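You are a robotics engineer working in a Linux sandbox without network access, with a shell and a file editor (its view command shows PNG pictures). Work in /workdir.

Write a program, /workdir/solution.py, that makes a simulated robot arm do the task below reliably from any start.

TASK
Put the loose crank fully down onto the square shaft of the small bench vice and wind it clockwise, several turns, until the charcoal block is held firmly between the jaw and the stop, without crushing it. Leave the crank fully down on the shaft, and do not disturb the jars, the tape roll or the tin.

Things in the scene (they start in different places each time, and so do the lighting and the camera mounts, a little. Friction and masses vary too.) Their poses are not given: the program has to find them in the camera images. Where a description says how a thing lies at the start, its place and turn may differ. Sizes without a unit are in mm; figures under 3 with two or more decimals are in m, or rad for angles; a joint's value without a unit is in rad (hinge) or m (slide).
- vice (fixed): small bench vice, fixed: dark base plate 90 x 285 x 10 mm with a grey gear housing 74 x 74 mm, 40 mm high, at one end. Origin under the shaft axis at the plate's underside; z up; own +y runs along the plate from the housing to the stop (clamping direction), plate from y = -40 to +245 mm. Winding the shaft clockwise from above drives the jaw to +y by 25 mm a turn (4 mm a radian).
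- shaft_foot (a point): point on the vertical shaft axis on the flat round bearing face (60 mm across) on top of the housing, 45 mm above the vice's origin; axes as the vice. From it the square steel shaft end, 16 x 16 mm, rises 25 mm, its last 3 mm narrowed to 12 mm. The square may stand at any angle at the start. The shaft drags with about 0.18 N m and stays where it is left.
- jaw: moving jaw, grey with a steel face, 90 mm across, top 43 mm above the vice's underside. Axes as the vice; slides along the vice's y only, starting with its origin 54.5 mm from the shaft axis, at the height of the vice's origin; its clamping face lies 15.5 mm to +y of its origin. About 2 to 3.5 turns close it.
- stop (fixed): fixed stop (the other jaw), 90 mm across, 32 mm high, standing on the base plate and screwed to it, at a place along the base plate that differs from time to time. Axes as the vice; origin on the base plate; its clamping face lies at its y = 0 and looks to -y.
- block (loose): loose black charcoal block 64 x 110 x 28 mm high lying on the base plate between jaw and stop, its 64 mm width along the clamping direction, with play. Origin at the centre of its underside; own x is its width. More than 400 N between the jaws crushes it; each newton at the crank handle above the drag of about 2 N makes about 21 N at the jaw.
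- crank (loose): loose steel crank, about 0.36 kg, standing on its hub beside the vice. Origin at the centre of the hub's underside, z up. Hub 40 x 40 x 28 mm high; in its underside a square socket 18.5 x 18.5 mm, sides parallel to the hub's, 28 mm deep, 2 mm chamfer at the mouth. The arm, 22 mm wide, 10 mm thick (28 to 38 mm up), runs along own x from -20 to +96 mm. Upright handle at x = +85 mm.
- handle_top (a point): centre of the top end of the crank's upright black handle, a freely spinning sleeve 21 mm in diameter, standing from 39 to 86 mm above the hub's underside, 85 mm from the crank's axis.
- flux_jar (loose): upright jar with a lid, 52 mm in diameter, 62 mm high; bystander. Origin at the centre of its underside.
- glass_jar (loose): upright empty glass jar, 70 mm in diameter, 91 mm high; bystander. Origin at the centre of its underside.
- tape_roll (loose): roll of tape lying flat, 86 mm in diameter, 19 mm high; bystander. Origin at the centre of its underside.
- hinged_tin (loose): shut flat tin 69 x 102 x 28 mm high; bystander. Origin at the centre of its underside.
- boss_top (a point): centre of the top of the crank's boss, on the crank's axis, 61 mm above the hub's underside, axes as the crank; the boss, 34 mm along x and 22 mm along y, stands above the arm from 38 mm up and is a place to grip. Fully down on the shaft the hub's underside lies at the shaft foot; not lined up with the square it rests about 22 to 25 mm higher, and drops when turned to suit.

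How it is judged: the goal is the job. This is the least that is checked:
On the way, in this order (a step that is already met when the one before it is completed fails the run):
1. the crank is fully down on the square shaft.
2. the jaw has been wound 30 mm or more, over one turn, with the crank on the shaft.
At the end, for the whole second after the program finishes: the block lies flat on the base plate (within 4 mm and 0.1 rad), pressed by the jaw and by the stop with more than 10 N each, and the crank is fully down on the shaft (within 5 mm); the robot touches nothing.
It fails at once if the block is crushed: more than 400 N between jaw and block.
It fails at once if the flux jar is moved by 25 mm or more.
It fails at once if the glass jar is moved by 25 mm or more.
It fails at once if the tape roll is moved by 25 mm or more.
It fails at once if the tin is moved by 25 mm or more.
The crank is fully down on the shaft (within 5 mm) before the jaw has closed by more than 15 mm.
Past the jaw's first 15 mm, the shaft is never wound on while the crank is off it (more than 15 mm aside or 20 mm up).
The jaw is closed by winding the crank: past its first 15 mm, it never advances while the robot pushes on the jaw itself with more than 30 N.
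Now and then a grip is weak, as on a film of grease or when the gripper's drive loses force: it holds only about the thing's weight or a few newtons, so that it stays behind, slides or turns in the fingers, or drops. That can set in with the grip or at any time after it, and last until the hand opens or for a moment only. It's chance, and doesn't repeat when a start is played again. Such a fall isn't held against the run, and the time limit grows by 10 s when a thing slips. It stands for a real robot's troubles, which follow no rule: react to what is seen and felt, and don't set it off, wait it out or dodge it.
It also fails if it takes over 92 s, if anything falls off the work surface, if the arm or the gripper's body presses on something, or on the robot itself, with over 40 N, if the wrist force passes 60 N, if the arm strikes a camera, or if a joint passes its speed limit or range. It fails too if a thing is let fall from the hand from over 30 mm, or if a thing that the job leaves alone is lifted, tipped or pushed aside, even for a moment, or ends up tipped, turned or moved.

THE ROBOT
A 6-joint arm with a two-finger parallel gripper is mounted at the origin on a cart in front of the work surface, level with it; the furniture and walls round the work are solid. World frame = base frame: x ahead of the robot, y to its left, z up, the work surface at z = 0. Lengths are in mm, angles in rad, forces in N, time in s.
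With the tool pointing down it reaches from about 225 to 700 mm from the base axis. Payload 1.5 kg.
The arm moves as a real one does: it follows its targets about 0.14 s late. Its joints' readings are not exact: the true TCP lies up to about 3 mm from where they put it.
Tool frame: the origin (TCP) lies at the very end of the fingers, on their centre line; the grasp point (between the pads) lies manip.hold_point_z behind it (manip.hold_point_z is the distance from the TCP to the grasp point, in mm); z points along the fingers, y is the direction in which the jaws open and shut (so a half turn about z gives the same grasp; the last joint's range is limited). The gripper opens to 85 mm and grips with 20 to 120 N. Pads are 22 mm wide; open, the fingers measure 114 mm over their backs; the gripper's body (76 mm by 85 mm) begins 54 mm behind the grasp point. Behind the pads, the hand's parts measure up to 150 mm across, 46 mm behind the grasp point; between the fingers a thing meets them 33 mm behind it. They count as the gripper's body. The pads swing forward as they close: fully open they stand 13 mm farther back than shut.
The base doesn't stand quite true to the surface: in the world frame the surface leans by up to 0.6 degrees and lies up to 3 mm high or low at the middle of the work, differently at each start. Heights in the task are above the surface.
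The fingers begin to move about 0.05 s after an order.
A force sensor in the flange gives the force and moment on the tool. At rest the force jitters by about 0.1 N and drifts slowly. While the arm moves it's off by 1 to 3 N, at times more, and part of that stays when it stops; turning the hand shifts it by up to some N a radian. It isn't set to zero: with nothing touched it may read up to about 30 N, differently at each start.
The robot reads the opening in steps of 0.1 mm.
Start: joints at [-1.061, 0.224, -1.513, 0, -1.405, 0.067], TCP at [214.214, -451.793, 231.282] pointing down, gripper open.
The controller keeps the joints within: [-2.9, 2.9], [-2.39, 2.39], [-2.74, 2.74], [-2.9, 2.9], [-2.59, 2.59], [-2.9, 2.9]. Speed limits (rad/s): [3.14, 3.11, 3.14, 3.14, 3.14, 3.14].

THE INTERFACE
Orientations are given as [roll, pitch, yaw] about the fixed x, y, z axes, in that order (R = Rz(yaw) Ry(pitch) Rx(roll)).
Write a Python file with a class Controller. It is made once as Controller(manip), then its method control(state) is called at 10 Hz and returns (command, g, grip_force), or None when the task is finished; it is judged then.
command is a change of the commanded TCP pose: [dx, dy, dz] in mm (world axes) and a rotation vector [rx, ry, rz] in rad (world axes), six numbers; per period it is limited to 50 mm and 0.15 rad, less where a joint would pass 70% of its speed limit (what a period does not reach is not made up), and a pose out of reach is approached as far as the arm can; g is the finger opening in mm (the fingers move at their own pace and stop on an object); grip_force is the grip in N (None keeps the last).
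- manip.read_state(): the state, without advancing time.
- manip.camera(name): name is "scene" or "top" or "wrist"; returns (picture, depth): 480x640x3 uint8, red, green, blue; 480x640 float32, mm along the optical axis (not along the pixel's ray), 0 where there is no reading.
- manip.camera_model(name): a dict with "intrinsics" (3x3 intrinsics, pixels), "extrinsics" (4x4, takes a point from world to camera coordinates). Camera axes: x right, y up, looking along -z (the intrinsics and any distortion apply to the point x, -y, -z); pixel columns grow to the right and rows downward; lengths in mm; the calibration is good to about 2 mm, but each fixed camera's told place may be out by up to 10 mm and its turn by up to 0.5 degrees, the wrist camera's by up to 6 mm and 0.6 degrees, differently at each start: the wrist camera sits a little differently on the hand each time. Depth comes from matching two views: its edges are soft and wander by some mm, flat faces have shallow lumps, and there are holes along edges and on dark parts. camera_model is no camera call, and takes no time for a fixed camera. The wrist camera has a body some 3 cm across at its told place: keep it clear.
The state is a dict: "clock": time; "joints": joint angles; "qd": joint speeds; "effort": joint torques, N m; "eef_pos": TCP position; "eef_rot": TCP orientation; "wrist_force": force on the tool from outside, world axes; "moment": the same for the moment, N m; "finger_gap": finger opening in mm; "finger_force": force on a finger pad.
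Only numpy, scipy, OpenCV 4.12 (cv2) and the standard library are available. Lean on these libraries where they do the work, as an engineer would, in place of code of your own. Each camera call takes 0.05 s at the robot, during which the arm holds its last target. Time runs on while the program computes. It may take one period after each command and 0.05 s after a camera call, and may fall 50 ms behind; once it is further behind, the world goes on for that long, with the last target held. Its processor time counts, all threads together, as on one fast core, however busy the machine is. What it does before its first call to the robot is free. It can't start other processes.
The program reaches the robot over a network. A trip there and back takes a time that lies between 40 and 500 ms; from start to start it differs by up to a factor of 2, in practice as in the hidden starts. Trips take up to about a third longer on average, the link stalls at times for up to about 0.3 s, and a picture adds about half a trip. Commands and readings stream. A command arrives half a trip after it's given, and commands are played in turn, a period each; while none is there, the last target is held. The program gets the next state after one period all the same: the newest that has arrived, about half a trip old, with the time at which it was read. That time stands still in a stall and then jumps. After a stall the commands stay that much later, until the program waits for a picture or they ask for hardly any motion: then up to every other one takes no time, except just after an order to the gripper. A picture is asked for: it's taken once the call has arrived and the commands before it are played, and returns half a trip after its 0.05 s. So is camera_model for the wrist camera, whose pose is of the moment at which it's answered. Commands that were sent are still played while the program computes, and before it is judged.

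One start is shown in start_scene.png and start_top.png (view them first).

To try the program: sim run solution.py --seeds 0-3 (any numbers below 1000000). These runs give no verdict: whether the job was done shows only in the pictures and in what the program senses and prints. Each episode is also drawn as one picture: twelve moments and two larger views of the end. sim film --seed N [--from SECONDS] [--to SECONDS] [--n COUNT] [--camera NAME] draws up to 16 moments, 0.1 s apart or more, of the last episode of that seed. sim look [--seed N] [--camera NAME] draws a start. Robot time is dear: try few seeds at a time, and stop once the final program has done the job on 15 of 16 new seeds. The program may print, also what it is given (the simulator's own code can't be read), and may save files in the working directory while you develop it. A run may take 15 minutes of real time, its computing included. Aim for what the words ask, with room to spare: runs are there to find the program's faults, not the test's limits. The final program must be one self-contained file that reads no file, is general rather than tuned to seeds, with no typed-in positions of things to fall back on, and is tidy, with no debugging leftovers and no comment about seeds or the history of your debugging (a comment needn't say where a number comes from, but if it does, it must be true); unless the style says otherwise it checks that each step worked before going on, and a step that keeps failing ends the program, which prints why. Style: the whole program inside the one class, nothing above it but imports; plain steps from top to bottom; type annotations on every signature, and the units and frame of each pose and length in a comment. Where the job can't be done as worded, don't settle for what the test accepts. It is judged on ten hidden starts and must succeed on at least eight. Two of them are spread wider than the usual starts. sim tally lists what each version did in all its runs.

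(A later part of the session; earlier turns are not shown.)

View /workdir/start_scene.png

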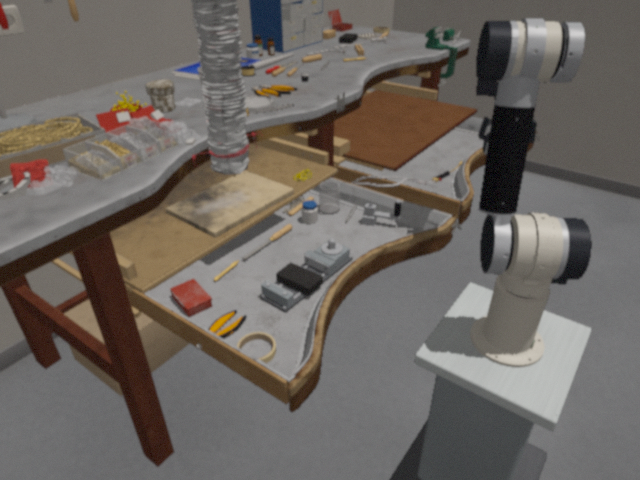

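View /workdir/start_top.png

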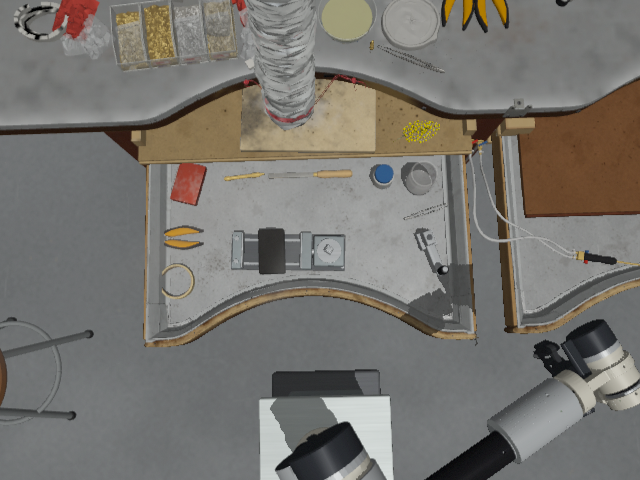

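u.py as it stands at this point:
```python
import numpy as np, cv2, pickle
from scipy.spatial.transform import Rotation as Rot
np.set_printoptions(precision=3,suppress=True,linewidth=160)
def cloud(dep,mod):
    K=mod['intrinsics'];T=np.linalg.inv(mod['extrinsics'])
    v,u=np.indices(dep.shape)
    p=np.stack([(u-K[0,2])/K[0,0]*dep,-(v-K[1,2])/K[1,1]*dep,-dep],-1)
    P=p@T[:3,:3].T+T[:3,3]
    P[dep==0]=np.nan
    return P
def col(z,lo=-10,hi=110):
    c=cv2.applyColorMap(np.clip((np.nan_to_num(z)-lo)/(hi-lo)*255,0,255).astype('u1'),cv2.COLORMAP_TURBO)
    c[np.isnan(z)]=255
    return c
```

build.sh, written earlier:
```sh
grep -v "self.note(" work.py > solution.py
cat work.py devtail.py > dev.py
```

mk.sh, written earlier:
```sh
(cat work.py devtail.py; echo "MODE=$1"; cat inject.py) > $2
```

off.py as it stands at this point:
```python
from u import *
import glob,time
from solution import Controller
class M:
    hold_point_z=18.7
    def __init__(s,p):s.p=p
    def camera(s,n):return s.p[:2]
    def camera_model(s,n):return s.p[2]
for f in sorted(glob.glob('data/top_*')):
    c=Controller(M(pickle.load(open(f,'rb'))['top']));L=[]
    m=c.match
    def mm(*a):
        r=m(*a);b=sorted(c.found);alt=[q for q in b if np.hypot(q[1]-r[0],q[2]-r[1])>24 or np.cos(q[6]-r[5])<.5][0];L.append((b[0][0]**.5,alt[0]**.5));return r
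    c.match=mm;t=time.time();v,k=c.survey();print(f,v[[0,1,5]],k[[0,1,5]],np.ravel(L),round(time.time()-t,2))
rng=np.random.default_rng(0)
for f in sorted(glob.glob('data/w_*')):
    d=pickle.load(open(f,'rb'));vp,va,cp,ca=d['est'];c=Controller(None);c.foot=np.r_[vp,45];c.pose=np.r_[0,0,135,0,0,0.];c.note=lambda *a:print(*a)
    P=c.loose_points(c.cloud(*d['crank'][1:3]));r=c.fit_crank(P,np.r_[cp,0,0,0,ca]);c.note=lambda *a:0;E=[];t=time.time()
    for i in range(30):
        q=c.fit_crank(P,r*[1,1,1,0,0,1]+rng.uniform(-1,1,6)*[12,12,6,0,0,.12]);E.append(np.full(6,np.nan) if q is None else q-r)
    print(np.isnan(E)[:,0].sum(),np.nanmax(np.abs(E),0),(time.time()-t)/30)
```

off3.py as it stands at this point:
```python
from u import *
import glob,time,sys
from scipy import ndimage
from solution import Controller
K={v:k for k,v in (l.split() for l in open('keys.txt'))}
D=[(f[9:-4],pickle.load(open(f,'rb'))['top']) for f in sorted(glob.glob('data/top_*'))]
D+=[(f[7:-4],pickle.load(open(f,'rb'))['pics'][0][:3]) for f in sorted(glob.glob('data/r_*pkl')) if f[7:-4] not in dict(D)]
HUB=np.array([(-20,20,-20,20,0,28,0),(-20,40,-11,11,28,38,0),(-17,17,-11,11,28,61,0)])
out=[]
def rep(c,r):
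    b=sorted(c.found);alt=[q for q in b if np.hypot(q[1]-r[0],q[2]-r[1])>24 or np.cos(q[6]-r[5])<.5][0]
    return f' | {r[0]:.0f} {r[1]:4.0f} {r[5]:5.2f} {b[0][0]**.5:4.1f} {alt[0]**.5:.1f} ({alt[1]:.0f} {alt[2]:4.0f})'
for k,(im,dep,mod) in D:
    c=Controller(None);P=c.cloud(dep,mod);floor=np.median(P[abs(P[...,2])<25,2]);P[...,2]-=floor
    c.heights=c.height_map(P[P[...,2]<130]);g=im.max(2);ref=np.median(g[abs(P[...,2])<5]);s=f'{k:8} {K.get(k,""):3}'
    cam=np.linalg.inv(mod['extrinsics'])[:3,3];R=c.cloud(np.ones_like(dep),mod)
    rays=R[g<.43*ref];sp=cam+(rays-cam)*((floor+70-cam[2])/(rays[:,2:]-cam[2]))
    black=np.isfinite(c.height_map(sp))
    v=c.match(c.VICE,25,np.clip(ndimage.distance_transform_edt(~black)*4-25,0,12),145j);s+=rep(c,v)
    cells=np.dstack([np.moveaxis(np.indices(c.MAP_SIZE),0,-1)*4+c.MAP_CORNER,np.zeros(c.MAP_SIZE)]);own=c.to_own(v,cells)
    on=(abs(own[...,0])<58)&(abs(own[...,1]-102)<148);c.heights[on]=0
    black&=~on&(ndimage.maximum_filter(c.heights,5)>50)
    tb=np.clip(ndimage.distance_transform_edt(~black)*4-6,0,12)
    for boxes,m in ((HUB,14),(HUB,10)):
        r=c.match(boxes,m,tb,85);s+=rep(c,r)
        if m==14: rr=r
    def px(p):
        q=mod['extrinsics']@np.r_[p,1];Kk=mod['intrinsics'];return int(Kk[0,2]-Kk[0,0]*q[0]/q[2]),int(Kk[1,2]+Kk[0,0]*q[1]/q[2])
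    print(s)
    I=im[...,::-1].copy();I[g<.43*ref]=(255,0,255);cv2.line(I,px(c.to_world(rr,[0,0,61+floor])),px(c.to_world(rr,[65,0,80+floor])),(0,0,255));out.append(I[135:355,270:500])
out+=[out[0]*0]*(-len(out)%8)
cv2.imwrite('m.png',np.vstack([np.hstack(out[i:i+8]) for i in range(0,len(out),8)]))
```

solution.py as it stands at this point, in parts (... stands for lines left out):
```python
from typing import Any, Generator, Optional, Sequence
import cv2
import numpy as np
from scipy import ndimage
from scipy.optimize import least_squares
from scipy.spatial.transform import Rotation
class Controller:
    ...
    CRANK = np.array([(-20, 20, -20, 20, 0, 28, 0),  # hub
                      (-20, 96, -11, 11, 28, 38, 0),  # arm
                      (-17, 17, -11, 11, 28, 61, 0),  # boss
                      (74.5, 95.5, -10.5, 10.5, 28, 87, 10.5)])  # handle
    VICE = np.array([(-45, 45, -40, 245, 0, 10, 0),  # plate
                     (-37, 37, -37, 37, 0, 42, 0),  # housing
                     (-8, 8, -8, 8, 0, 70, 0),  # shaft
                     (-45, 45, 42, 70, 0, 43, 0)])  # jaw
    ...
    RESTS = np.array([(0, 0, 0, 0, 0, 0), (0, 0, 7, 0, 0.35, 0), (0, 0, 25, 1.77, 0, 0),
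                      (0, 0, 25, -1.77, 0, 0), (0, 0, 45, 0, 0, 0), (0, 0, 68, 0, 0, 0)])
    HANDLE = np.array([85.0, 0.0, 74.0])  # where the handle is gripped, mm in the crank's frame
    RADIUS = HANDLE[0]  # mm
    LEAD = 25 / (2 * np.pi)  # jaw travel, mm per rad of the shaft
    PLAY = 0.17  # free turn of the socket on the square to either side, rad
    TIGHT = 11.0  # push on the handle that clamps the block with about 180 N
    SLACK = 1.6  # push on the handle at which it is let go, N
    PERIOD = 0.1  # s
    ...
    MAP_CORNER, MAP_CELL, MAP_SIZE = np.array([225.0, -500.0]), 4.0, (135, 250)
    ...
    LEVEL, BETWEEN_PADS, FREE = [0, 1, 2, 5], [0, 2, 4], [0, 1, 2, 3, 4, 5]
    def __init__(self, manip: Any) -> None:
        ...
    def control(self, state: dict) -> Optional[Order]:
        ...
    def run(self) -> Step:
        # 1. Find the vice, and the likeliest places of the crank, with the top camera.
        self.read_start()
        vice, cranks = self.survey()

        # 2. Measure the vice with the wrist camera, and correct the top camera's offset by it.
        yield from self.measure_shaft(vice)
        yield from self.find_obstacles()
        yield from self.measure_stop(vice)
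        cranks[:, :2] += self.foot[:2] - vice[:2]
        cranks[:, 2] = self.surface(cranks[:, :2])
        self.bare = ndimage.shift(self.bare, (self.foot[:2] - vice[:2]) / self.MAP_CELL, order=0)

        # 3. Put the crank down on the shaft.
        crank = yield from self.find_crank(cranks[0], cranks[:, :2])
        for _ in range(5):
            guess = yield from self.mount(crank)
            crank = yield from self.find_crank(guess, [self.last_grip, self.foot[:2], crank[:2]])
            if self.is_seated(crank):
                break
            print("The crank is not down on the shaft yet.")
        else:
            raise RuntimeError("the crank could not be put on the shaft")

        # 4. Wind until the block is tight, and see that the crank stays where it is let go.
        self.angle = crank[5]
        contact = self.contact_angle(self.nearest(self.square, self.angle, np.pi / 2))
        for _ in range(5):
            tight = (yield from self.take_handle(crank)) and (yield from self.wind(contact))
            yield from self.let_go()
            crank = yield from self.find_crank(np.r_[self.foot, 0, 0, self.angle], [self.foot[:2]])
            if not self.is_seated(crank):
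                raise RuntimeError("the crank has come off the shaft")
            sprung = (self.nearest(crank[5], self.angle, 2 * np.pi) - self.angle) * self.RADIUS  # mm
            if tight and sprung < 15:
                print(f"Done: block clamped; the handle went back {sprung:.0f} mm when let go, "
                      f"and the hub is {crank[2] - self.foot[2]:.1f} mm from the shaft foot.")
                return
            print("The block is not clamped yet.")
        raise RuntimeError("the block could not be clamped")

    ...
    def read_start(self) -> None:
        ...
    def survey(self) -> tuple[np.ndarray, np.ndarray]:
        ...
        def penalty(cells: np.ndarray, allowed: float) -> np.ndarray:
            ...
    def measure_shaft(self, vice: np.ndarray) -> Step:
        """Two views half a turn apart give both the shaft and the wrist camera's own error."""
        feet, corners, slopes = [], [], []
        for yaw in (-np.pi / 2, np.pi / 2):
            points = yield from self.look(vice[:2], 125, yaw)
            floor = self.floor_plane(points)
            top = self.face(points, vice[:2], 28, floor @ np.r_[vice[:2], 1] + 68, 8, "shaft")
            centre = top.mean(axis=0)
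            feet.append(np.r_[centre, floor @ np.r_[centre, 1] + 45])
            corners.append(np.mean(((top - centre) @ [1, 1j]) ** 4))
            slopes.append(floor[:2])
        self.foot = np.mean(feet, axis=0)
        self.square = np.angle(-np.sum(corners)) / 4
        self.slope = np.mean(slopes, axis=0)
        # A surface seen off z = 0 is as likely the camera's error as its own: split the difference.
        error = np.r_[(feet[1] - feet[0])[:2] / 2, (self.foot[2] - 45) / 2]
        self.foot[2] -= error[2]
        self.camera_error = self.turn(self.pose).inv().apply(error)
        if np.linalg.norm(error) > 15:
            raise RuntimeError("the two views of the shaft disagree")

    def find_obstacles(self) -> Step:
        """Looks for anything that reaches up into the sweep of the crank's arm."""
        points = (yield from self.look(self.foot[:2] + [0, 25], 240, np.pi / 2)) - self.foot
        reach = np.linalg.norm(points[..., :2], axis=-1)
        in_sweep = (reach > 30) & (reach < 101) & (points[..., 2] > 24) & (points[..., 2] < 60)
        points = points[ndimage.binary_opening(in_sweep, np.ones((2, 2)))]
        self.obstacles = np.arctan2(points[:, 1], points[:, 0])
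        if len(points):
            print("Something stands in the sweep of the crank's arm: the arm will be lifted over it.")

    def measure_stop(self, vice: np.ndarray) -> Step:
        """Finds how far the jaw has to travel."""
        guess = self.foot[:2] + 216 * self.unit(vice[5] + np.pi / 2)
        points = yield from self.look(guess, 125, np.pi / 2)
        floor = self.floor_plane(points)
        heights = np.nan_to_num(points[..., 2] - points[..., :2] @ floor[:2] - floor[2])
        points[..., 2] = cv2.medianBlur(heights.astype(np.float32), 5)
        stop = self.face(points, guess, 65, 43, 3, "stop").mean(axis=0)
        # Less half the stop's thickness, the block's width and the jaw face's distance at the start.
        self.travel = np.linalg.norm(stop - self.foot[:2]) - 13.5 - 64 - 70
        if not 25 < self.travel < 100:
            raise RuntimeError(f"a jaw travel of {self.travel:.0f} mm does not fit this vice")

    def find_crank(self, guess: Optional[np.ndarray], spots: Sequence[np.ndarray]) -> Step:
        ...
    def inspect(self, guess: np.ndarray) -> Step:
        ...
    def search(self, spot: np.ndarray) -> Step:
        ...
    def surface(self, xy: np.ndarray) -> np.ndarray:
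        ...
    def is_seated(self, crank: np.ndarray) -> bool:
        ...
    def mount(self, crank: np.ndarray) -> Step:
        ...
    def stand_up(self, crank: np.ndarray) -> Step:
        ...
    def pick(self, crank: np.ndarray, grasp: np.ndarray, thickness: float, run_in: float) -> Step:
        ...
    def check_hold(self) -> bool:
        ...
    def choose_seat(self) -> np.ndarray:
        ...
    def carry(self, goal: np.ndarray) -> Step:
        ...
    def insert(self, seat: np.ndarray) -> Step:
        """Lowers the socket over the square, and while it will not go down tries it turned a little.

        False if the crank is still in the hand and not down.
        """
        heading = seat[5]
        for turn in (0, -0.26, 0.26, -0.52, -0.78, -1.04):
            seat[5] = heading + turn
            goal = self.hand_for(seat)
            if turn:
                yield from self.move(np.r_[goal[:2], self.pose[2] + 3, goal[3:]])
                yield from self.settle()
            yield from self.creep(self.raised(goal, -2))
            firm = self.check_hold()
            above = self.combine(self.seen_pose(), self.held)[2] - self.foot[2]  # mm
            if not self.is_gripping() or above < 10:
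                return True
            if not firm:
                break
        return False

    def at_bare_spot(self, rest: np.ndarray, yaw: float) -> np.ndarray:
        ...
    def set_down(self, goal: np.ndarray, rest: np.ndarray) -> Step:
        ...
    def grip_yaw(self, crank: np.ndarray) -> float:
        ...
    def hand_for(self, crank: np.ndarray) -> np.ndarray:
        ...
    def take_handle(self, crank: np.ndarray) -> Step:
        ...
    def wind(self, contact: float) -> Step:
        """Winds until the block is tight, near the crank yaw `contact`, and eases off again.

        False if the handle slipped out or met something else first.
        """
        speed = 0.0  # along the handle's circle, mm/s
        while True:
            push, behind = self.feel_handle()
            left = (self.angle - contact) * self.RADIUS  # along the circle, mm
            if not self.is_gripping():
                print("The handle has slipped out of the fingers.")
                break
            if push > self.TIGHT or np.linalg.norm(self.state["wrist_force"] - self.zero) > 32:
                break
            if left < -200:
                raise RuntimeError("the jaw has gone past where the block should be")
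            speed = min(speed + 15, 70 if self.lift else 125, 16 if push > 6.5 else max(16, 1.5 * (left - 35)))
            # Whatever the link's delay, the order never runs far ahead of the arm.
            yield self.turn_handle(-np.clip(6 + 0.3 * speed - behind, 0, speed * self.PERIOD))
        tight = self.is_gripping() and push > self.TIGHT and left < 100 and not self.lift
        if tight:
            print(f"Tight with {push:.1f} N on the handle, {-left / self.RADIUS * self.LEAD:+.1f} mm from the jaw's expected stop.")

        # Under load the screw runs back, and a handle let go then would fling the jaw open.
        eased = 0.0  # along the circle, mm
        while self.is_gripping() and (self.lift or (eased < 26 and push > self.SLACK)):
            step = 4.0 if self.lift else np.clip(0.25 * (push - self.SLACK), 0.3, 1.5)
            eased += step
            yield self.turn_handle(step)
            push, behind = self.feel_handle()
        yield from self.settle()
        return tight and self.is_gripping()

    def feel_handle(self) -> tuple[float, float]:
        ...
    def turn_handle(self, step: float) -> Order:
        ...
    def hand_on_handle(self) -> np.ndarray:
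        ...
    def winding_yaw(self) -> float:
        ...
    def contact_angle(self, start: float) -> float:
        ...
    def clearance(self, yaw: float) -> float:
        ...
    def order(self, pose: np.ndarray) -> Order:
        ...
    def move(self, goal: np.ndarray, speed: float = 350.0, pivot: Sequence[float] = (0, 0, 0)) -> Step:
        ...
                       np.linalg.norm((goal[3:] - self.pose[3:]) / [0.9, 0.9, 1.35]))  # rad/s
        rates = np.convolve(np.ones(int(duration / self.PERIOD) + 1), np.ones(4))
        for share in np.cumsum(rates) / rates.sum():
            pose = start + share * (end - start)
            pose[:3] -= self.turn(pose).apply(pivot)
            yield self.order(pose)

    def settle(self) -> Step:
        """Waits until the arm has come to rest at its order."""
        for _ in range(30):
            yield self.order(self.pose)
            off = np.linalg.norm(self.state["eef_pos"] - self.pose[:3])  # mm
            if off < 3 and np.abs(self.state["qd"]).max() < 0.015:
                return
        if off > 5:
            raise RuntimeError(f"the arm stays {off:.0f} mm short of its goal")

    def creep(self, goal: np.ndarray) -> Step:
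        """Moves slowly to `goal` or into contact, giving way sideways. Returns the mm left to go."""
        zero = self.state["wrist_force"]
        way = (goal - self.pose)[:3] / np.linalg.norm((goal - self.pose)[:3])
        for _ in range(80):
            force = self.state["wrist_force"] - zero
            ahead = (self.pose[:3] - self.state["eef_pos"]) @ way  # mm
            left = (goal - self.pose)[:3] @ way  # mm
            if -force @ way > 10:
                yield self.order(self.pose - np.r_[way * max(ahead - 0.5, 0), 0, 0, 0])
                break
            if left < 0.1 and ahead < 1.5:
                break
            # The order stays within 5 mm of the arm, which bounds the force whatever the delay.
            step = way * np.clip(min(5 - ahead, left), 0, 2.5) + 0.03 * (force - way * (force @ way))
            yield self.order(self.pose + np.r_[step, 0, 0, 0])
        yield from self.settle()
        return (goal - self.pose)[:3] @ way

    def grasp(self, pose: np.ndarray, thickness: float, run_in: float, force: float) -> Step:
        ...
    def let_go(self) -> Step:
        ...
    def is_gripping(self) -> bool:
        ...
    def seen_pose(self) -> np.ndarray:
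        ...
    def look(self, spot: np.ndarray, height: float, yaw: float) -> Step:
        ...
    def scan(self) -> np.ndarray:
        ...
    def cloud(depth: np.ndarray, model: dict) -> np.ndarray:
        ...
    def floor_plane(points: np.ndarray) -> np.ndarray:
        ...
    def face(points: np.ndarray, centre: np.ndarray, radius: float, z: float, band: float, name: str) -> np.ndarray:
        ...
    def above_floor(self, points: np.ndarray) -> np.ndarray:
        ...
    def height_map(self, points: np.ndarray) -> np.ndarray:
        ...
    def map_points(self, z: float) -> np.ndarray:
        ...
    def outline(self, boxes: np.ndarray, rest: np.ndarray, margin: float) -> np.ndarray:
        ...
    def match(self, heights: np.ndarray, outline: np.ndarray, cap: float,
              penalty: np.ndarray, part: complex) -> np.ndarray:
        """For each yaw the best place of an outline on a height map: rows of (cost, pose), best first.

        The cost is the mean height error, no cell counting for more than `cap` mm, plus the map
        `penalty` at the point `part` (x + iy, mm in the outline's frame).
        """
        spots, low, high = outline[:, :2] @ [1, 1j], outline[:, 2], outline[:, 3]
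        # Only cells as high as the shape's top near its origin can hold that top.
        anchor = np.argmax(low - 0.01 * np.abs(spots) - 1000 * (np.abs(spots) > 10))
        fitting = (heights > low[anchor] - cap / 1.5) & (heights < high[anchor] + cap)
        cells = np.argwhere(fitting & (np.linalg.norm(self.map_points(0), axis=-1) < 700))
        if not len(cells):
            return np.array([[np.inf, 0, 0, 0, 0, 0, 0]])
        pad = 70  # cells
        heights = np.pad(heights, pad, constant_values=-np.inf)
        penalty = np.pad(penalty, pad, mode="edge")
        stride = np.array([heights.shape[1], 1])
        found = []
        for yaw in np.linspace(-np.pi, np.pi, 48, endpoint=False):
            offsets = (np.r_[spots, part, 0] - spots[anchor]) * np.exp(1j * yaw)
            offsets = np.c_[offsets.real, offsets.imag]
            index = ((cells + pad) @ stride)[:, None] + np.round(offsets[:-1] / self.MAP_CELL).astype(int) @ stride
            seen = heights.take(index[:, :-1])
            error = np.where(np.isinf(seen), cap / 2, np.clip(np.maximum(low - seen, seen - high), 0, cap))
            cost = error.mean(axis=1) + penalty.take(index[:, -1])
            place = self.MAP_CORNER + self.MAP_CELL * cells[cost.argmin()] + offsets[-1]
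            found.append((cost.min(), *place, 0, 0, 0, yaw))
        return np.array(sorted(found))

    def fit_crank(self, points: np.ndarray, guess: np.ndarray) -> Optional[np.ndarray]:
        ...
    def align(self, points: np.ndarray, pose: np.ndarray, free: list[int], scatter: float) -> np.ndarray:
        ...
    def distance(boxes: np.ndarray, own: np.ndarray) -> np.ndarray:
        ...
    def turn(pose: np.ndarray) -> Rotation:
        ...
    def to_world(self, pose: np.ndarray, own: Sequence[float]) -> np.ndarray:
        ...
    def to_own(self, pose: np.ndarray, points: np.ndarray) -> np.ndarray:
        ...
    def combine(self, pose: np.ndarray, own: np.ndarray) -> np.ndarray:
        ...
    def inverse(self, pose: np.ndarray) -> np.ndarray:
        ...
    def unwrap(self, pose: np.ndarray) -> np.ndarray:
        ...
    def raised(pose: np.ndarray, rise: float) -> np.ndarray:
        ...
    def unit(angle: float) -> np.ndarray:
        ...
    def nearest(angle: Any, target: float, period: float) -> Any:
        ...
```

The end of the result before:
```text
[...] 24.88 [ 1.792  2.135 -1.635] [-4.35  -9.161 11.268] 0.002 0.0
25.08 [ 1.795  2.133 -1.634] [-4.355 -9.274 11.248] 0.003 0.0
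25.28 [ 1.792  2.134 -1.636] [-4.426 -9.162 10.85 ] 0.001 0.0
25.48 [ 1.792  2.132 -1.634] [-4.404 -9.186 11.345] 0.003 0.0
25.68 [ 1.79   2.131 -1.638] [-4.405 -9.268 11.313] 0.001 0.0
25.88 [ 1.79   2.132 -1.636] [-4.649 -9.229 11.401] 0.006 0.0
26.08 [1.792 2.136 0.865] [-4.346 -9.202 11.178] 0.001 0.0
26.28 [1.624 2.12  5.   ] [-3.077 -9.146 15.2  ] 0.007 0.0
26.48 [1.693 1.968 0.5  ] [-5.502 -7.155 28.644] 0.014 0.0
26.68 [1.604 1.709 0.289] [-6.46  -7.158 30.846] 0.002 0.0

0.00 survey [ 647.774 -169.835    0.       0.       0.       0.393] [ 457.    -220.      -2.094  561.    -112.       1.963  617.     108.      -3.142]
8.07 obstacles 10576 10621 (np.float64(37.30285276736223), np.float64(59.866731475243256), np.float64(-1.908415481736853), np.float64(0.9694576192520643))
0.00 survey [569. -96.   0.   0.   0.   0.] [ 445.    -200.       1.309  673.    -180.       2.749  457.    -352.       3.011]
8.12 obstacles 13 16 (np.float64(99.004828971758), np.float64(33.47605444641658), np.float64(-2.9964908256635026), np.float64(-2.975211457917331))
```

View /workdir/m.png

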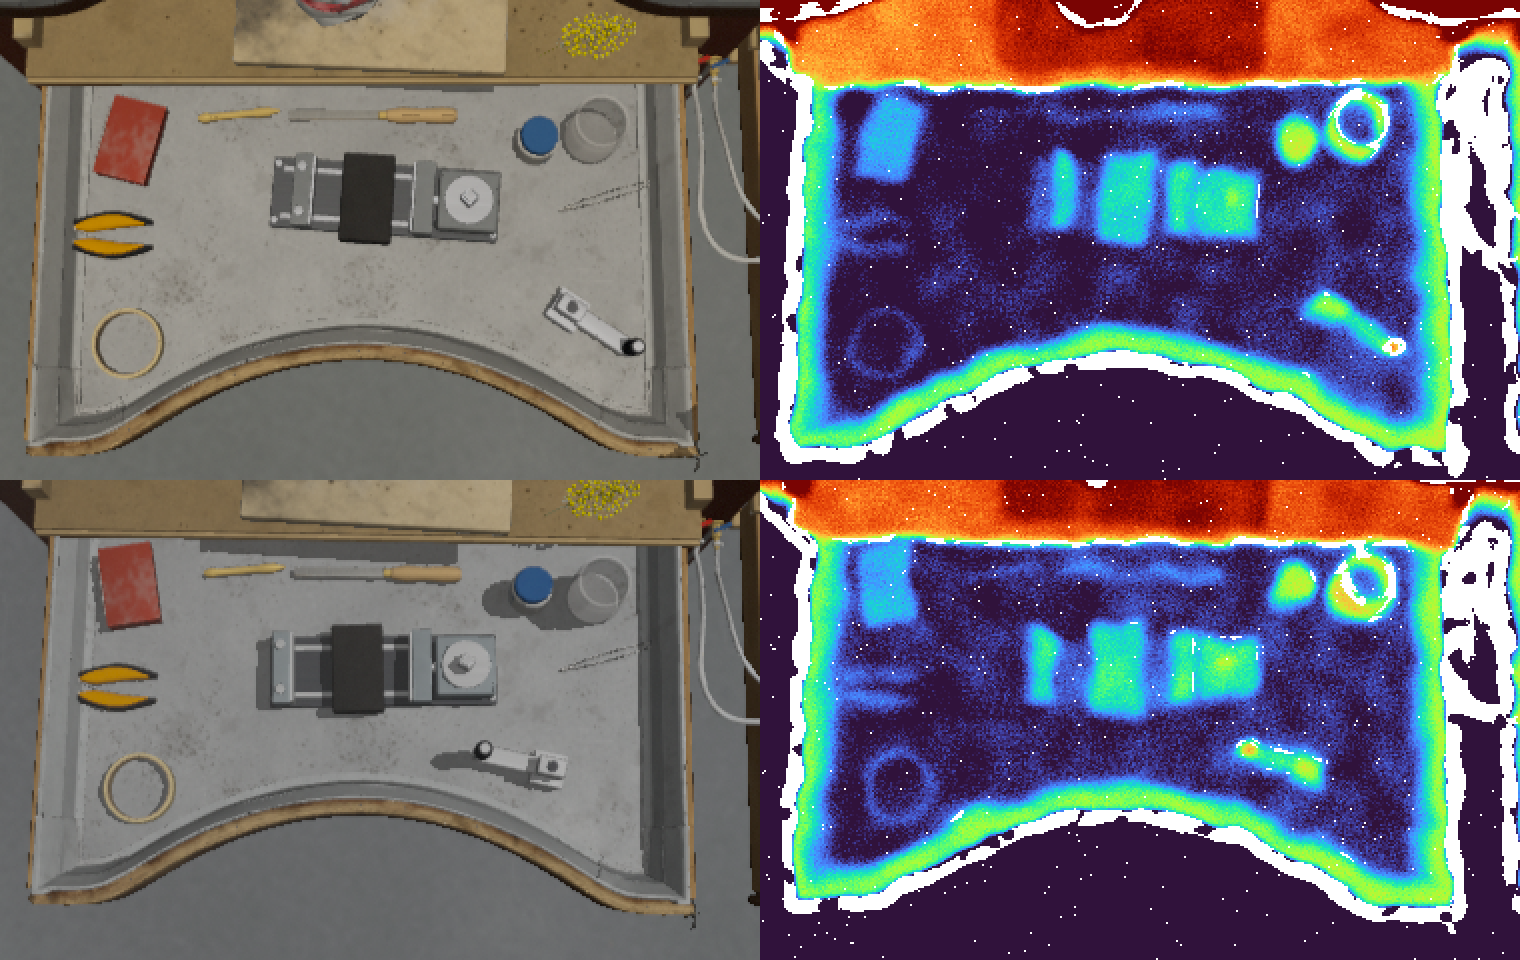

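```bash
cd /workdir; python3 -c "
from u import *
for k in ('16.9484','9.1000','6.4466'):
    d=pickle.load(open(f'data/r_{k}.pkl','rb'));L=d['log'];T=np.array([s['clock'] for s,_,_ in L]);print(k)
    for p in d['pics'][1:]:
        i=np.searchsorted(T,p[3]['clock']-0.06)-1
        print('  ',round(p[3]['clock'],1),p[3]['eef_pos']-L[i-1][1][:3],(Rot.from_euler('xyz',p[3]['eef_rot'])*Rot.from_euler('xyz',L[i-1][1][3:]).inv()).as_rotvec())
d=pickle.load(open('data/r_16.9484.pkl','rb'))
for st,p,o in d['log']:
    if 53.3<st['clock']<58.4: print(round(st['clock'],2),p[:3],st['eef_pos'],st['wrist_force']-d['vars']['zero'])
"
```

```text
16.9484
   3.8 [-0.014 -0.414  0.672] [-0.001 -0.    -0.   ]
   7.2 [ 0.017 -0.71   0.711] [-0.001  0.     0.001]
   8.4 [-0.068 -0.541  0.097] [ 0.001  0.001 -0.   ]
   10.2 [ 0.255 -0.366  0.962] [ 0.003 -0.    -0.002]
   11.9 [0.286 0.048 0.739] [ 0.001 -0.001  0.001]
   17.5 [-0.227 -0.071  0.05 ] [0.001 0.001 0.   ]
   19.8 [ 0.257 -0.241  0.891] [ 0.001 -0.001 -0.   ]
   22.3 [ 0.639 -0.222  0.487] [ 0.001 -0.002 -0.   ]
   25.1 [0.148 0.138 0.801] [0.001 0.001 0.   ]
   49.3 [0.071 0.244 1.027] [0.001 0.001 0.001]
   63.1 [0.043 0.259 1.017] [0.001 0.001 0.001]
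9.1000
   4.0 [-0.017 -0.413  0.678] [-0.001 -0.    -0.   ]
   7.4 [ 0.037 -0.709  0.706] [-0.001  0.     0.001]
   8.6 [-0.203 -0.781 -0.308] [ 0.001  0.002 -0.   ]
   10.0 [ 0.298 -0.32   1.438] [ 0.002 -0.001 -0.001]
   12.0 [0.203 0.42  0.284] [0.002 0.    0.   ]
   17.0 [-0.276 -0.178 -0.03 ] [0.001 0.001 0.   ]
   19.4 [ 0.254 -0.489  0.823] [ 0.001  0.001 -0.   ]
   20.6 [ 1.484 -0.032  0.292] [ 0.001 -0.003  0.   ]
   22.4 [1.541 0.163 0.6  ] [ 0.002 -0.004  0.003]
   26.8 [1.772 1.946 0.412] [-0.001 -0.002  0.004]
   30.3 [ 0.676 -0.2    0.484] [ 0.001 -0.001  0.   ]
   32.6 [0.084 0.1   0.79 ] [0.001 0.001 0.   ]
6.4466
   3.7 [ 0.022 -0.417  0.719] [-0.001 -0.    -0.   ]
   7.1 [ 0.038 -0.755  0.699] [-0.001  0.     0.001]
   8.4 [-0.162 -0.448  0.003] [ 0.001  0.001 -0.   ]
   10.1 [ 0.233 -0.326  0.983] [ 0.002 -0.    -0.001]
   12.3 [0.339 0.426 0.429] [ 0.001 -0.002  0.   ]
   17.6 [-0.147 -0.054  0.042] [ 0.001 -0.     0.001]
   20.6 [ 0.182 -0.189  0.712] [ 0.001 -0.001  0.   ]
   23.4 [0.829 0.061 0.32 ] [ 0.001 -0.002  0.   ]
   26.6 [ 0.102 -0.329  0.788] [ 0.001  0.001 -0.   ]
   59.5 [ 0.071 -0.043  0.839] [0.    0.001 0.   ]
53.39 [636.636  45.673 102.107] [636.481  45.431 103.699] [ 0.257  0.261 -0.183]
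53.49 [636.636  45.673 102.107] [636.731  45.423 103.348] [ 0.591  0.32  -0.1  ]
53.6 [636.636  45.673 102.107] [636.802  45.409 102.849] [0. 0. 0.]
53.7 [636.636  45.673 102.107] [636.842  45.417 102.788] [0.477 0.034 0.066]
53.79 [636.636  45.673 102.107] [636.857  45.417 102.792] [ 0.434 -0.237 -0.194]
53.9 [636.636  45.673 102.107] [637.172  45.57  102.88 ] [1.436 1.756 0.686]
53.99 [638.085  44.34  102.214] [637.244  45.572 102.879] [1.456 1.107 0.263]
54.09 [639.315  43.317 102.219] [637.245  45.574 102.883] [1.487 0.858 0.676]
54.19 [640.524  42.271 102.221] [637.249  45.57  102.89 ] [1.295 0.918 0.462]
54.3 [641.772  41.274 102.32 ] [637.349  45.232 102.424] [4.617 6.204 6.993]
54.39 [643.     40.254 102.437] [638.03   44.823 102.19 ] [4.153 6.495 8.214]
54.5 [644.212  39.215 102.543] [639.585  43.711 102.222] [4.272 6.982 7.413]
54.59 [645.394  38.142 102.644] [640.979  42.672 102.247] [3.939 5.88  7.157]
54.69 [646.543  37.033 102.756] [642.388  41.618 102.222] [1.719 6.343 7.887]
54.8 [647.654  35.885 102.865] [643.841  40.498 102.158] [0.035 5.782 7.693]
54.9 [648.754  34.727 102.967] [644.87   39.449 102.189] [-0.533  7.881  7.289]
54.99 [649.827  33.546 103.081] [645.708  38.68  102.147] [-0.949  7.948  8.059]
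55.1 [650.885  32.349 103.196] [646.715  37.679 102.136] [-1.094  9.07   8.121]
55.2 [651.909  31.125 103.312] [647.63   36.741 102.125] [-2.18   9.064  8.269]
55.3 [652.905  29.877 103.431] [648.529  35.789 102.116] [-2.979  9.652  8.424]
55.39 [653.88   28.614 103.547] [649.33   34.908 102.103] [-3.335 10.583  8.239]
55.5 [654.829  27.331 103.662] [650.266  33.851 102.099] [-3.325 10.612  8.181]
55.59 [654.03   28.606 103.766] [651.048  32.952 102.116] [-4.272 11.549  8.417]
55.69 [653.205  29.862 103.864] [651.857  31.965 102.087] [-4.647 11.812  7.961]
55.8 [652.358  31.101 103.959] [652.679  30.961 102.113] [-5.034 12.353  7.811]
55.9 [651.491  32.325 104.055] [652.782  30.827 102.09 ] [-4.539 11.985  7.862]
56.0 [650.602  33.533 104.153] [652.784  30.83  102.09 ] [-4.709 12.15   8.043]
56.1 [649.691  34.722 104.252] [652.782  30.821 102.089] [-4.836 11.967  8.09 ]
56.2 [648.754  35.891 104.35 ] [652.773  30.838 102.09 ] [-4.823 11.182  8.028]
56.29 [647.803  37.047 104.484] [652.365  31.384 101.837] [-2.243  8.517 10.46 ]
56.4 [647.039  37.986 104.614] [651.41   32.276 101.922] [-0.46   7.811 10.106]
56.49 [646.413  38.764 104.741] [650.474  33.262 101.99 ] [0.299 7.418 9.836]
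56.59 [645.86   39.481 104.847] [649.446  34.303 102.056] [1.497 8.036 8.379]
56.7 [645.448  40.046 104.944] [648.439  35.353 102.125] [2.13  7.618 7.716]
56.8 [645.158  40.481 105.025] [647.67   36.145 102.185] [2.504 7.111 6.584]
56.89 [644.882  40.9   105.1  ] [647.066  36.768 102.232] [2.634 7.195 6.203]
56.99 [644.747  41.185 105.172] [646.525  37.308 102.265] [3.334 6.867 5.924]
57.09 [644.612  41.469 105.24 ] [646.115  37.738 102.291] [3.443 6.81  5.616]
57.19 [644.469  41.746 105.308] [645.786  38.086 102.3  ] [3.16  6.19  5.649]
57.3 [644.328  42.026 105.365] [645.542  38.361 102.317] [3.576 6.174 4.914]
57.39 [644.179  42.298 105.398] [645.365  38.582 102.301] [3.06  5.672 4.943]
57.5 [644.025  42.566 105.396] [645.18   38.806 102.298] [2.898 5.412 5.039]
57.59 [643.871  42.834 105.394] [645.054  38.931 102.318] [2.575 5.772 4.64 ]
57.7 [643.718  43.103 105.393] [644.886  39.124 102.314] [3.182 5.346 4.529]
57.8 [643.561  43.369 105.391] [644.711  39.318 102.303] [2.86  5.34  4.687]
57.9 [643.561  43.369 105.391] [644.533  39.522 102.289] [2.666 4.824 4.559]
58.0 [643.561  43.369 105.391] [644.363  39.704 102.284] [2.861 4.189 4.49 ]
58.09 [643.561  43.369 105.391] [644.209  39.871 102.276] [3.093 4.273 4.226]
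58.19 [643.561  43.369 105.391] [644.108  39.986 102.264] [3.056 4.232 4.604]
58.29 [643.561  43.369 105.391] [644.093  39.994 102.262] [2.907 4.3   4.528]
```

```bash
cd /workdir; python3 - <<'E'
s=open('work.py').read()
def cut(a,b,new):
    global s
    i=s.index(a);j=s.index(b,i);s=s[:i]+new+s[j:]
def rep(a,b):
    global s
    assert s.count(a)==1,a
    s=s.replace(a,b)
rep("(heights > low[anchor] - cap / 1.5)","(heights > max(0.6 * low[anchor], low[anchor] - 1.5 * cap))")
rep("# Only cells as high as the shape's top near its origin can hold that top.","# Try the top near the shape's origin only on cells of about its height, allowing for blur.")
rep('''        yield from self.find_obstacles()
''','''        surroundings = yield from self.look(self.foot[:2] + [0, 25], 240, np.pi / 2)
''')
rep('''        # 3. Put the crank down on the shaft.
        crank = yield from self.find_crank(cranks[0], cranks[:, :2])
''','''        # 3. Measure the crank, and note what else stands where its arm will sweep.
        crank = yield from self.find_crank(cranks[0], cranks[:, :2])
        self.note_obstacles(surroundings, crank)

        # 4. Put the crank down on the shaft.
''')
rep("# 4. Wind until","# 5. Wind until")
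cut("    def find_obstacles(","    def measure_stop(",'''    def note_obstacles(self, points: np.ndarray, crank: np.ndarray) -> None:
        """Finds in a cloud whatever, but for the loose crank, reaches up into the sweep of the arm."""
        offsets = points - self.foot  # mm in world axes
        reach = np.linalg.norm(offsets[..., :2], axis=-1)
        in_sweep = (reach > 30) & (reach < 101) & (offsets[..., 2] > 24) & (offsets[..., 2] < 60)
        in_sweep[in_sweep] = self.distance(self.CRANK, self.to_own(crank, points[in_sweep])) > 12
        x, y, _ = offsets[ndimage.binary_opening(in_sweep, np.ones((2, 2)))].T
        self.obstacles = np.arctan2(y, x)
        self.note("obstacles", len(x), np.sum(in_sweep), (np.hypot(x, y).min(), self.obstacles.min(), self.obstacles.max()) if len(x) else 0)
        if len(self.obstacles):
            print("Something stands in the sweep of the crank's arm: the arm will be lifted over it.")

''')
rep('''            centre = top.mean(axis=0)
''','''            centre = top.mean(axis=0)
            if np.linalg.norm(top.std(axis=0)) > 10:
                raise RuntimeError("what the top camera took for the shaft is too wide")
''')
cut("    def settle(","    def creep(",'''    def settle(self) -> Step:
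        """Waits until the arm is at rest at its order, which in contact it may miss by some mm."""
        for _ in range(40):
            yield self.order(self.pose)
            off = np.linalg.norm(self.state["eef_pos"] - self.pose[:3])  # mm
            if off < 8 and np.abs(self.state["qd"]).max() < 0.015:
                return
        raise RuntimeError(f"the arm does not come to rest, {off:.0f} mm from its goal")

''')
rep("sprung < 15","sprung < 20")
rep("self.pose[2] + 3, goal[3:]","self.pose[2] + 4.5, goal[3:]")
rep('''        while True:
            push, behind''','''        for _ in range(500):
            push, behind''')
rep('''speed * self.PERIOD))
        tight =''','''speed * self.PERIOD))
        else:
            raise RuntimeError("the winding makes no headway")
        tight =''')
open('work.py','w').write(s)
E
sh build.sh
cat > off6.py <<'E'
from u import *
import glob,time,work
class M:
    hold_point_z=18.7
    def camera(s,n):return s.p[:2]
    def camera_model(s,n):return s.p[2]
m=M();c=work.Controller(m);c.note=lambda *a:0;mm=c.match;R=[]
def spy(*a):
    r=mm(*a);b=r[0];alt=[q for q in r if np.hypot(*(q[1:3]-b[1:3]))>30 or np.cos(q[6]-b[6])<.5][0];R.append(f'{b[1]:.0f} {b[2]:4.0f} {b[6]:5.2f} {b[0]:.1f}/{alt[0]:.1f}');return r
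c.match=spy
D=[(f[9:-4],pickle.load(open(f,'rb'))['top']) for f in sorted(glob.glob('data/top_*'))]
D+=[('r'+f[7:-4],pickle.load(open(f,'rb'))['pics'][0][:3]) for f in sorted(glob.glob('data/r_*pkl'))]
for k,p in D:
    m.p=p;R.clear();t=time.time();c.survey();print(f'{k:9}',*R,sep=' | ')
E
OMP_NUM_THREADS=1 python3 off6.py | paste - - 
sh mk.sh "('carry',4,22.02,999,True)" ta.py; sh mk.sh "('xy',3.0,0,0,True)" td.py; sh mk.sh "('wind',45,23,14,False)" te.py
for p in "td 29" "ta 32" "te 33"; do set -- $p; echo "=== $1"; sim run $1.py --seeds $2 | cut -c1-150 | grep -vE "survey|drawn|1 run|printed"; done
```

```text
0.1512    | 577  -44  0.00 2.4/4.5 | 505 -132 -0.13 4.0/7.7	0.2411    | 610   20 -0.13 2.9/4.1 | 489 -292  1.83 4.8/9.1
0.8776    | 541    8  0.00 2.8/4.6 | 625 -140 -2.75 4.6/6.5	1.7566    | 549   55  0.13 2.8/4.3 | 537 -104 -2.75 3.6/8.6
10.2950   | 529   -4  0.00 2.7/4.4 | 609 -148 -3.01 3.8/8.9	10.6670   | 502  -16 -0.13 3.0/4.7 | 493 -164 -1.83 4.5/8.8
11.7049   | 510  -16 -0.13 2.6/4.6 | 501 -248  2.36 4.1/9.2	11.8237   | 538  -80 -0.13 2.8/3.8 | 457 -216  0.26 3.7/9.1
12.6182   | 509  -68  0.00 3.0/6.0 | 413 -300 -0.39 8.3/10.1	13.9592   | 581 -132  0.00 2.7/4.9 | 433 -284 -2.23 7.3/8.3
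14.3026   | 585    0  0.00 3.4/5.8 | 489 -228 -1.05 4.1/8.4	16.6447   | 617    7  0.13 2.6/5.0 | 537 -252 -1.18 6.3/9.0
17.4276   | 537  -45  0.13 2.7/4.1 | 521 -268 -2.36 5.7/8.9	19.8531   | 521   23  0.13 2.8/4.0 | 517 -308 -2.62 8.7/9.4
2.5354    | 598   28 -0.13 2.6/4.1 | 517  -68 -1.57 3.6/6.1	23.2443   | 546   52 -0.13 2.9/4.3 | 477 -292  0.79 6.1/6.2
24.9384   | 613 -100  0.00 2.8/4.6 | 473 -300 -0.92 9.0/9.4	25.6288   | 589  -64  0.00 2.8/4.7 | 461 -120 -1.31 4.3/7.9
26.1108   | 546  -40 -0.13 2.7/4.7 | 477 -180  2.75 6.6/8.8	32.4470   | 545    0  0.00 2.6/4.9 | 453 -160 -1.44 4.6/8.7
37.6827   | 549  -60  0.00 3.2/6.2 | 517 -160 -1.18 4.0/8.2	4.2268    | 529  -76  0.00 2.4/4.2 | 465 -296 -3.14 6.9/10.4
4.9882    | 613  -44  0.00 2.8/4.2 | 461 -268 -2.62 4.8/8.6	45.4445   | 542  -40 -0.13 2.5/4.1 | 537 -144 -0.52 4.0/8.7
45.6834   | 562   16 -0.13 2.4/4.5 | 553  -88 -1.96 4.9/8.8	5.2521    | 597   16  0.00 3.0/4.9 | 525 -256  0.13 4.2/7.4
5.8038    | 566  -92 -0.13 2.7/4.4 | 461 -300  1.70 5.3/9.0	5.9718    | 561  -24  0.00 2.3/4.4 | 481 -136 -0.79 4.2/8.7
6.4466    | 581   -5  0.13 2.6/5.5 | 425 -284  0.26 5.1/8.5	8.1480    | 570 -108 -0.13 2.8/4.0 | 445 -268 -0.92 5.8/9.2
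9.4441    | 514    0 -0.13 3.0/4.6 | 457 -212  0.00 4.1/8.7	r0.2411   | 610   20 -0.13 2.9/4.1 | 489 -292  1.83 4.8/9.1
r11.7049  | 510  -16 -0.13 2.6/4.6 | 501 -248  2.36 4.1/9.2	r12.1326  | 533  -25  0.13 2.6/4.8 | 485 -172  0.13 3.7/8.9
r12.3861  | 561  -17  0.13 2.6/4.4 | 473 -252 -0.39 3.7/9.4	r13.3492  | 602  -36 -0.13 2.9/4.7 | 521 -292  0.52 5.5/9.5
r14.0339  | 601  -32  0.00 2.8/4.8 | 485 -132 -2.49 4.4/8.8	r16.9484  | 593  -13  0.13 3.0/4.1 | 493  -60 -1.44 4.7/7.2
r17.4276  | 541  -49  0.13 2.8/4.2 | 525 -268 -2.36 5.7/9.1	r18.5767  | 573 -100  0.00 2.9/4.5 | 445 -200  1.31 4.7/9.0
r19.8531  | 521   23  0.13 2.5/4.2 | 517 -308 -2.62 7.2/8.7	r23.2443  | 546   52 -0.13 2.8/4.3 | 473 -296  0.79 6.1/6.4
r24.9384  | 613  -96  0.00 3.0/4.6 | 473 -292 -1.05 8.7/9.5	r4.6737   | 506  -32 -0.13 2.5/4.0 | 409 -288  0.92 4.7/9.1
r42.7713  | 605  -52  0.00 2.6/3.8 | 521 -260 -2.36 5.4/9.1	r5.2044   | 589  -84  0.00 2.7/4.4 | 401 -252  0.52 3.7/7.9
r5.5085   | 558   60 -0.13 2.7/5.0 | 593 -108  2.88 3.7/7.8	r6.4466   | 581   -5  0.13 2.7/5.0 | 425 -284  0.26 4.9/9.0
r8.9418   | 593  -52  0.00 2.3/4.1 | 497 -128 -0.79 4.6/7.7	r9.1000   | 581    8  0.00 2.6/4.3 | 501 -140  2.09 4.1/8.6
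r9.2878   | 585  -96  0.00 3.2/5.8 | 457 -220 -2.09 4.8/8.7	r9.7816   | 557   24  0.00 2.9/5.2 | 509 -212 -2.09 4.4/9.0
=== td
seed 29: ran (62.53 s, 2.96 s of it while the program computed)
  peaks (forces smoothed over 0.04 s; joint_speed as a share of its limit): {'wrist_N': 20.93, 'joint_speed': 0.47}
    10.76 vice [588.007 -96.982  48.357] 0.783 travel 56.140 [-2.635  0.127 -3.357]
    12.76 fit [ 455.054 -218.597    4.687    0.       0.      -2.151] [-4.953  2.384 -0.386  0.     0.    -0.057] 0.858 2188 600 146
    12.76 obstacles 0 0 0
    17.34 gripped 19.992 98.852 [-1.563  0.71  21.259]
    18.14 hold [-0.756 -0.815 -0.009] 1198 0.447
    20.68 hold [ 0.031 -0.635 -0.001] 1223 0.475
    21.88 hold [ 0.383  0.221 -0.005] 1204 0.411
    21.88 insert 0 24.362 [ 1.164 -0.258 24.117]
    24.00 hold [-0.343  0.104  0.006] 1226 0.436
    24.00 insert -0.260 24.839 [ 0.665 -0.075 24.696]
    26.19 hold [-0.038 -0.03  -0.002] 1211 0.493
    26.19 insert 0.260 24.787 [ 1.852 -0.324 24.784]
    28.69 hold [0.041 0.048 0.004] 1209 0.440
    28.69 insert -0.520 24.748 [ 0.832 -0.396 24.655]
    31.08 hold [ 0.117 -0.054 -0.007] 1205 0.452
    31.08 insert -0.780 24.456 [ 1.347 -0.663 24.462]
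    33.38 hold [0.06  0.04  0.001] 1215 0.478
    33.38 insert -1.040 24.555 [ 0.475 -0.367 24.481]
    Standing the crank on the surface for a new grip.
    33.38 bare spot [ 545. -232.] 84.743 [ 572.121 -239.126   38.006    3.142   -0.012   -0.257]
    37.68 opened [7.427 5.262 0.272]
    39.78 fit [ 573.893 -239.514   12.192   -0.019    0.175    3.024] [-8.866  2.585  6.961 -0.019  0.175  0.14 ] 0.609 1699 420 26
    42.78 search [ 2.422  1.317  2.418  2.536    inf 10.674] [   1.317  577.    -240.       7.       0.       0.35    -3.142]
    46.72 fit [ 578.123 -238.334   12.363   -0.056    0.369   -3.186] [ 1.123  1.666  0.154 -0.056  0.019 -0.045] 0.905 2348 662 175
    The crank is not down on the shaft yet.
    51.29 gripped 19.992 98.239 [-2.378  0.446  4.594]
    52.09 hold [ 0.023 -1.234 -0.009] 1198 0.477
    54.78 hold [-0.806 -0.124  0.004] 1203 0.477
    57.68 hold [ 0.835  0.221 -0.004] 1202 0.443
    57.68 insert 0 0.390 [0.976 0.207 0.108]
    58.17 opened [-6.307 -3.731 -0.406]
    60.88 fit [588.975 -95.975  48.437   0.      0.      3.939] [0.968 1.006 0.08  0.    0.    0.014] 0.851 2261 554 160
    Stopped: test over: seated.
    key 9.2878 end 60.875
=== ta
seed 32: ran (67.5 s, 7.48 s of it while the program computed)
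  peaks (forces smoothed over 0.04 s; joint_speed as a share of its limit): {'wrist_N': 15.69, 'joint_speed': 0.48}
    11.08 vice [535.277 -11.408  47.668] -0.231 travel 81.234 [ 1.029  0.268 -2.668]
    12.99 fit [ 621.833 -157.191    3.195    0.       0.      -2.846] [-1.443 -5.783 -0.201  0.     0.    -0.097] 0.854 2155 601 129
    12.99 obstacles 0 0 0
    17.32 gripped 20.094 99.257 [-1.535 -0.684 15.502]
    18.13 hold [-1.191 -0.107  0.002] 1156 0.468
    The crank has slipped out of the fingers.
    21.15 opened [-1.095  2.891 -0.112]
    23.45 search [ 2.558  2.314  2.539  2.262 10.573  9.94 ] [  2.262 574.929 200.273  25.     -1.77    0.     -0.262]
    26.93 fit [561.282 198.425  26.077  -1.609  -0.01   -0.195] [-13.647  -1.847  -1.067   0.161  -0.01    0.067] 0.650 1040 0 0
    29.07 search [ 2.457  2.464  2.546  2.22  10.004 10.085] [  2.22  575.956 196.068  25.     -1.77    0.     -0.131]
    32.54 fit [564.735 195.524  33.027  -1.872  -0.051  -0.089] [-11.221  -0.545   5.867  -0.102  -0.051   0.042] 0.447 1218 4 0
    34.70 search [2.257 1.194 2.276 2.3     inf   inf] [   1.194  624.727 -165.929    7.       0.       0.35    -2.88 ]
    37.91 fit [ 623.866 -161.035    9.743    0.001    0.362   -2.822] [-0.861  4.895 -0.703  0.001  0.012  0.057] 0.895 2326 633 179
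    The crank is not down on the shaft yet.
    43.03 gripped 19.992 98.433 [-0.068 -0.408  1.509]
    43.92 hold [ -1.099 -13.993  -0.02 ] 729 5.465
    Standing the crank on the surface for a new grip.
    43.92 bare spot [ 573. -156.] 95.125 [ 598.53  -147.565   50.782    3.142   -0.02     0.319]
    46.28 opened [ 0.724  0.066 -0.466]
    49.28 search [ 2.183  0.945  2.145  2.132 10.465  9.993] [   0.945  624.727 -165.929    7.       0.       0.35    -2.88 ]
    52.58 fit [ 622.899 -161.639    9.451    0.005    0.357   -2.834] [-1.828  4.29  -0.994  0.005  0.007  0.046] 0.884 2225 635 157
    The crank is not down on the shaft yet.
    56.92 gripped 19.992 98.411 [-0.839  0.094  1.888]
    57.73 hold [ 0.72  -3.623  0.002] 1075 0.483
    60.48 hold [-0.645  0.057  0.004] 1110 0.458
    63.04 hold [ 0.407 -0.058 -0.004] 1096 0.445
    63.04 insert 0 0.429 [0.903 0.104 0.441]
    63.50 opened [ 0.19   3.738 -0.027]
    65.90 fit [536.2   -12.532  47.461   0.      0.     -1.809] [ 0.923 -1.124 -0.207  0.     0.    -0.007] 0.878 2286 600 187
    Stopped: test over: seated.
    key 0.8776 end 65.9
=== te
seed 33: ran (79.6 s, 4.57 s of it while the program computed)
  peaks (forces smoothed over 0.04 s; joint_speed as a share of its limit): {'wrist_N': 24.17, 'joint_speed': 0.47}
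    10.58 vice [600.826   7.45   44.978] 0.492 travel 65.877 [5.528 1.417 0.022]
    13.14 fit [ 474.481 -141.597    1.45     0.       0.      -0.716] [ 9.655 -9.048 -0.491  0.     0.    -0.062] 0.840 2140 468 199
    13.14 obstacles 0 0 0
    19.49 gripped 19.992 99.750 [1.325 0.035 7.591]
    The crank has slipped out of the fingers.
    20.69 opened [-0.535 -0.706 -0.145]
    22.49 search [ 1.654  2.273  2.503  2.427  9.817 10.068] [   1.654  473.    -136.       0.       0.       0.      -0.654]
    27.38 fit [ 476.242 -133.254    1.261    0.       0.      -0.675] [ 3.242  2.746 -0.625  0.     0.    -0.02 ] 0.826 1987 412 139
    The crank is not down on the shaft yet.
    31.60 gripped 19.992 98.812 [-0.522  3.544 19.372]
    32.40 hold [-0.875 -1.191  0.007] 1405 0.432
    36.37 hold [-0.129 -0.367  0.001] 1386 0.449
    39.52 hold [ 0.088  0.094 -0.001] 1398 0.451
    39.52 insert 0 -0.194 [ 0.276  0.239 -0.29 ]
    39.98 opened [ 3.174 -1.994 -0.469]
    41.88 fit [600.675   6.668  44.847   0.      0.      2.058] [-0.152 -0.783 -0.131  0.     0.    -0.005] 0.832 2174 496 171
    46.50 gripped 19.992 28.301 [-0.878  1.668  2.611]
    The handle has slipped out of the fingers.
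    52.60 tight False 726.867 -0.056
    53.00 eased 0.000 -0.518 [-0.152 -0.507 -0.589]
    53.40 opened [-0.103 -0.836 -0.425]
    55.00 fit [599.943   7.653  44.661   0.      0.     -6.383] [-0.883  0.202 -0.317  0.     0.    -0.017] 0.753 1039 434 0
    56.33 search [3.312 2.945 2.893 3.112 1.234 9.788] [  1.234 601.      8.     45.      0.      0.      1.44 ]
    58.46 fit [600.362   7.659  44.677   0.      0.      1.423] [-0.638 -0.341 -0.296  0.     0.    -0.017] 0.871 2229 567 185
    The block is not clamped yet.
    63.10 gripped 19.992 28.152 [-0.325  1.11   2.569]
    73.80 tight True -2.315 11.551
    Tight with 11.6 N on the handle, +0.4 mm from the jaw's expected stop.
    75.90 eased 16.682 1.646 [-0.519 -5.192  4.952]
    76.20 opened [ 0.304  0.161 -0.013]
    78.00 fit [599.601   7.527  44.695   0.      0.    -14.399] [-1.225  0.077 -0.283  0.     0.     0.161] 0.881 2219 552 198
    Done: block clamped; the handle went back 14 mm when let go, and the hub is -0.3 mm from the shaft foot.
    key 9.7777 end 78.0
```

```bash
cd /workdir; awk '$1>33.3 && $1<38' data/r_9.2878.txt; sim film --seed 29 --from 36.6 --to 38.6 --n 12 --camera wrist
```

```text
33.38 hold [0.06  0.04  0.001] 1215 0.478
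33.38 insert -1.040 24.555 [ 0.475 -0.367 24.481]
33.38 bare spot [ 545. -232.] 84.743 [ 572.121 -239.126   38.006    3.142   -0.012   -0.257]
35.98   c 31.000 1.071 [0. 0. 0.]
36.08   c 28.500 3.510 [-0.251  0.182  0.018]
36.18   c 27.010 4.472 [-0.246  0.009  0.316]
36.28   c 26.482 2.935 [ 0.348  0.088 -0.172]
36.38   c 24.417 3.246 [-0.545  0.038 -0.044]
36.48   c 22.664 3.904 [-0.353  0.027  0.514]
36.58   c 21.567 3.339 [-0.308  0.133  0.172]
36.68   c 19.906 3.282 [0.536 0.555 0.541]
36.78   c 18.188 3.636 [-0.214  0.73   1.2  ]
36.88   c 16.824 3.427 [-0.157 -0.086  0.924]
36.98   c 15.251 3.361 [-0.028 -0.063  0.848]
37.08   c 13.611 3.506 [ 0.048 -0.169  0.165]
37.18   c 12.118 3.780 [-1.13   0.435 10.284]
37.68 opened [7.427 5.262 0.272]
picture: /workdir/pics/part_2_29.png
```

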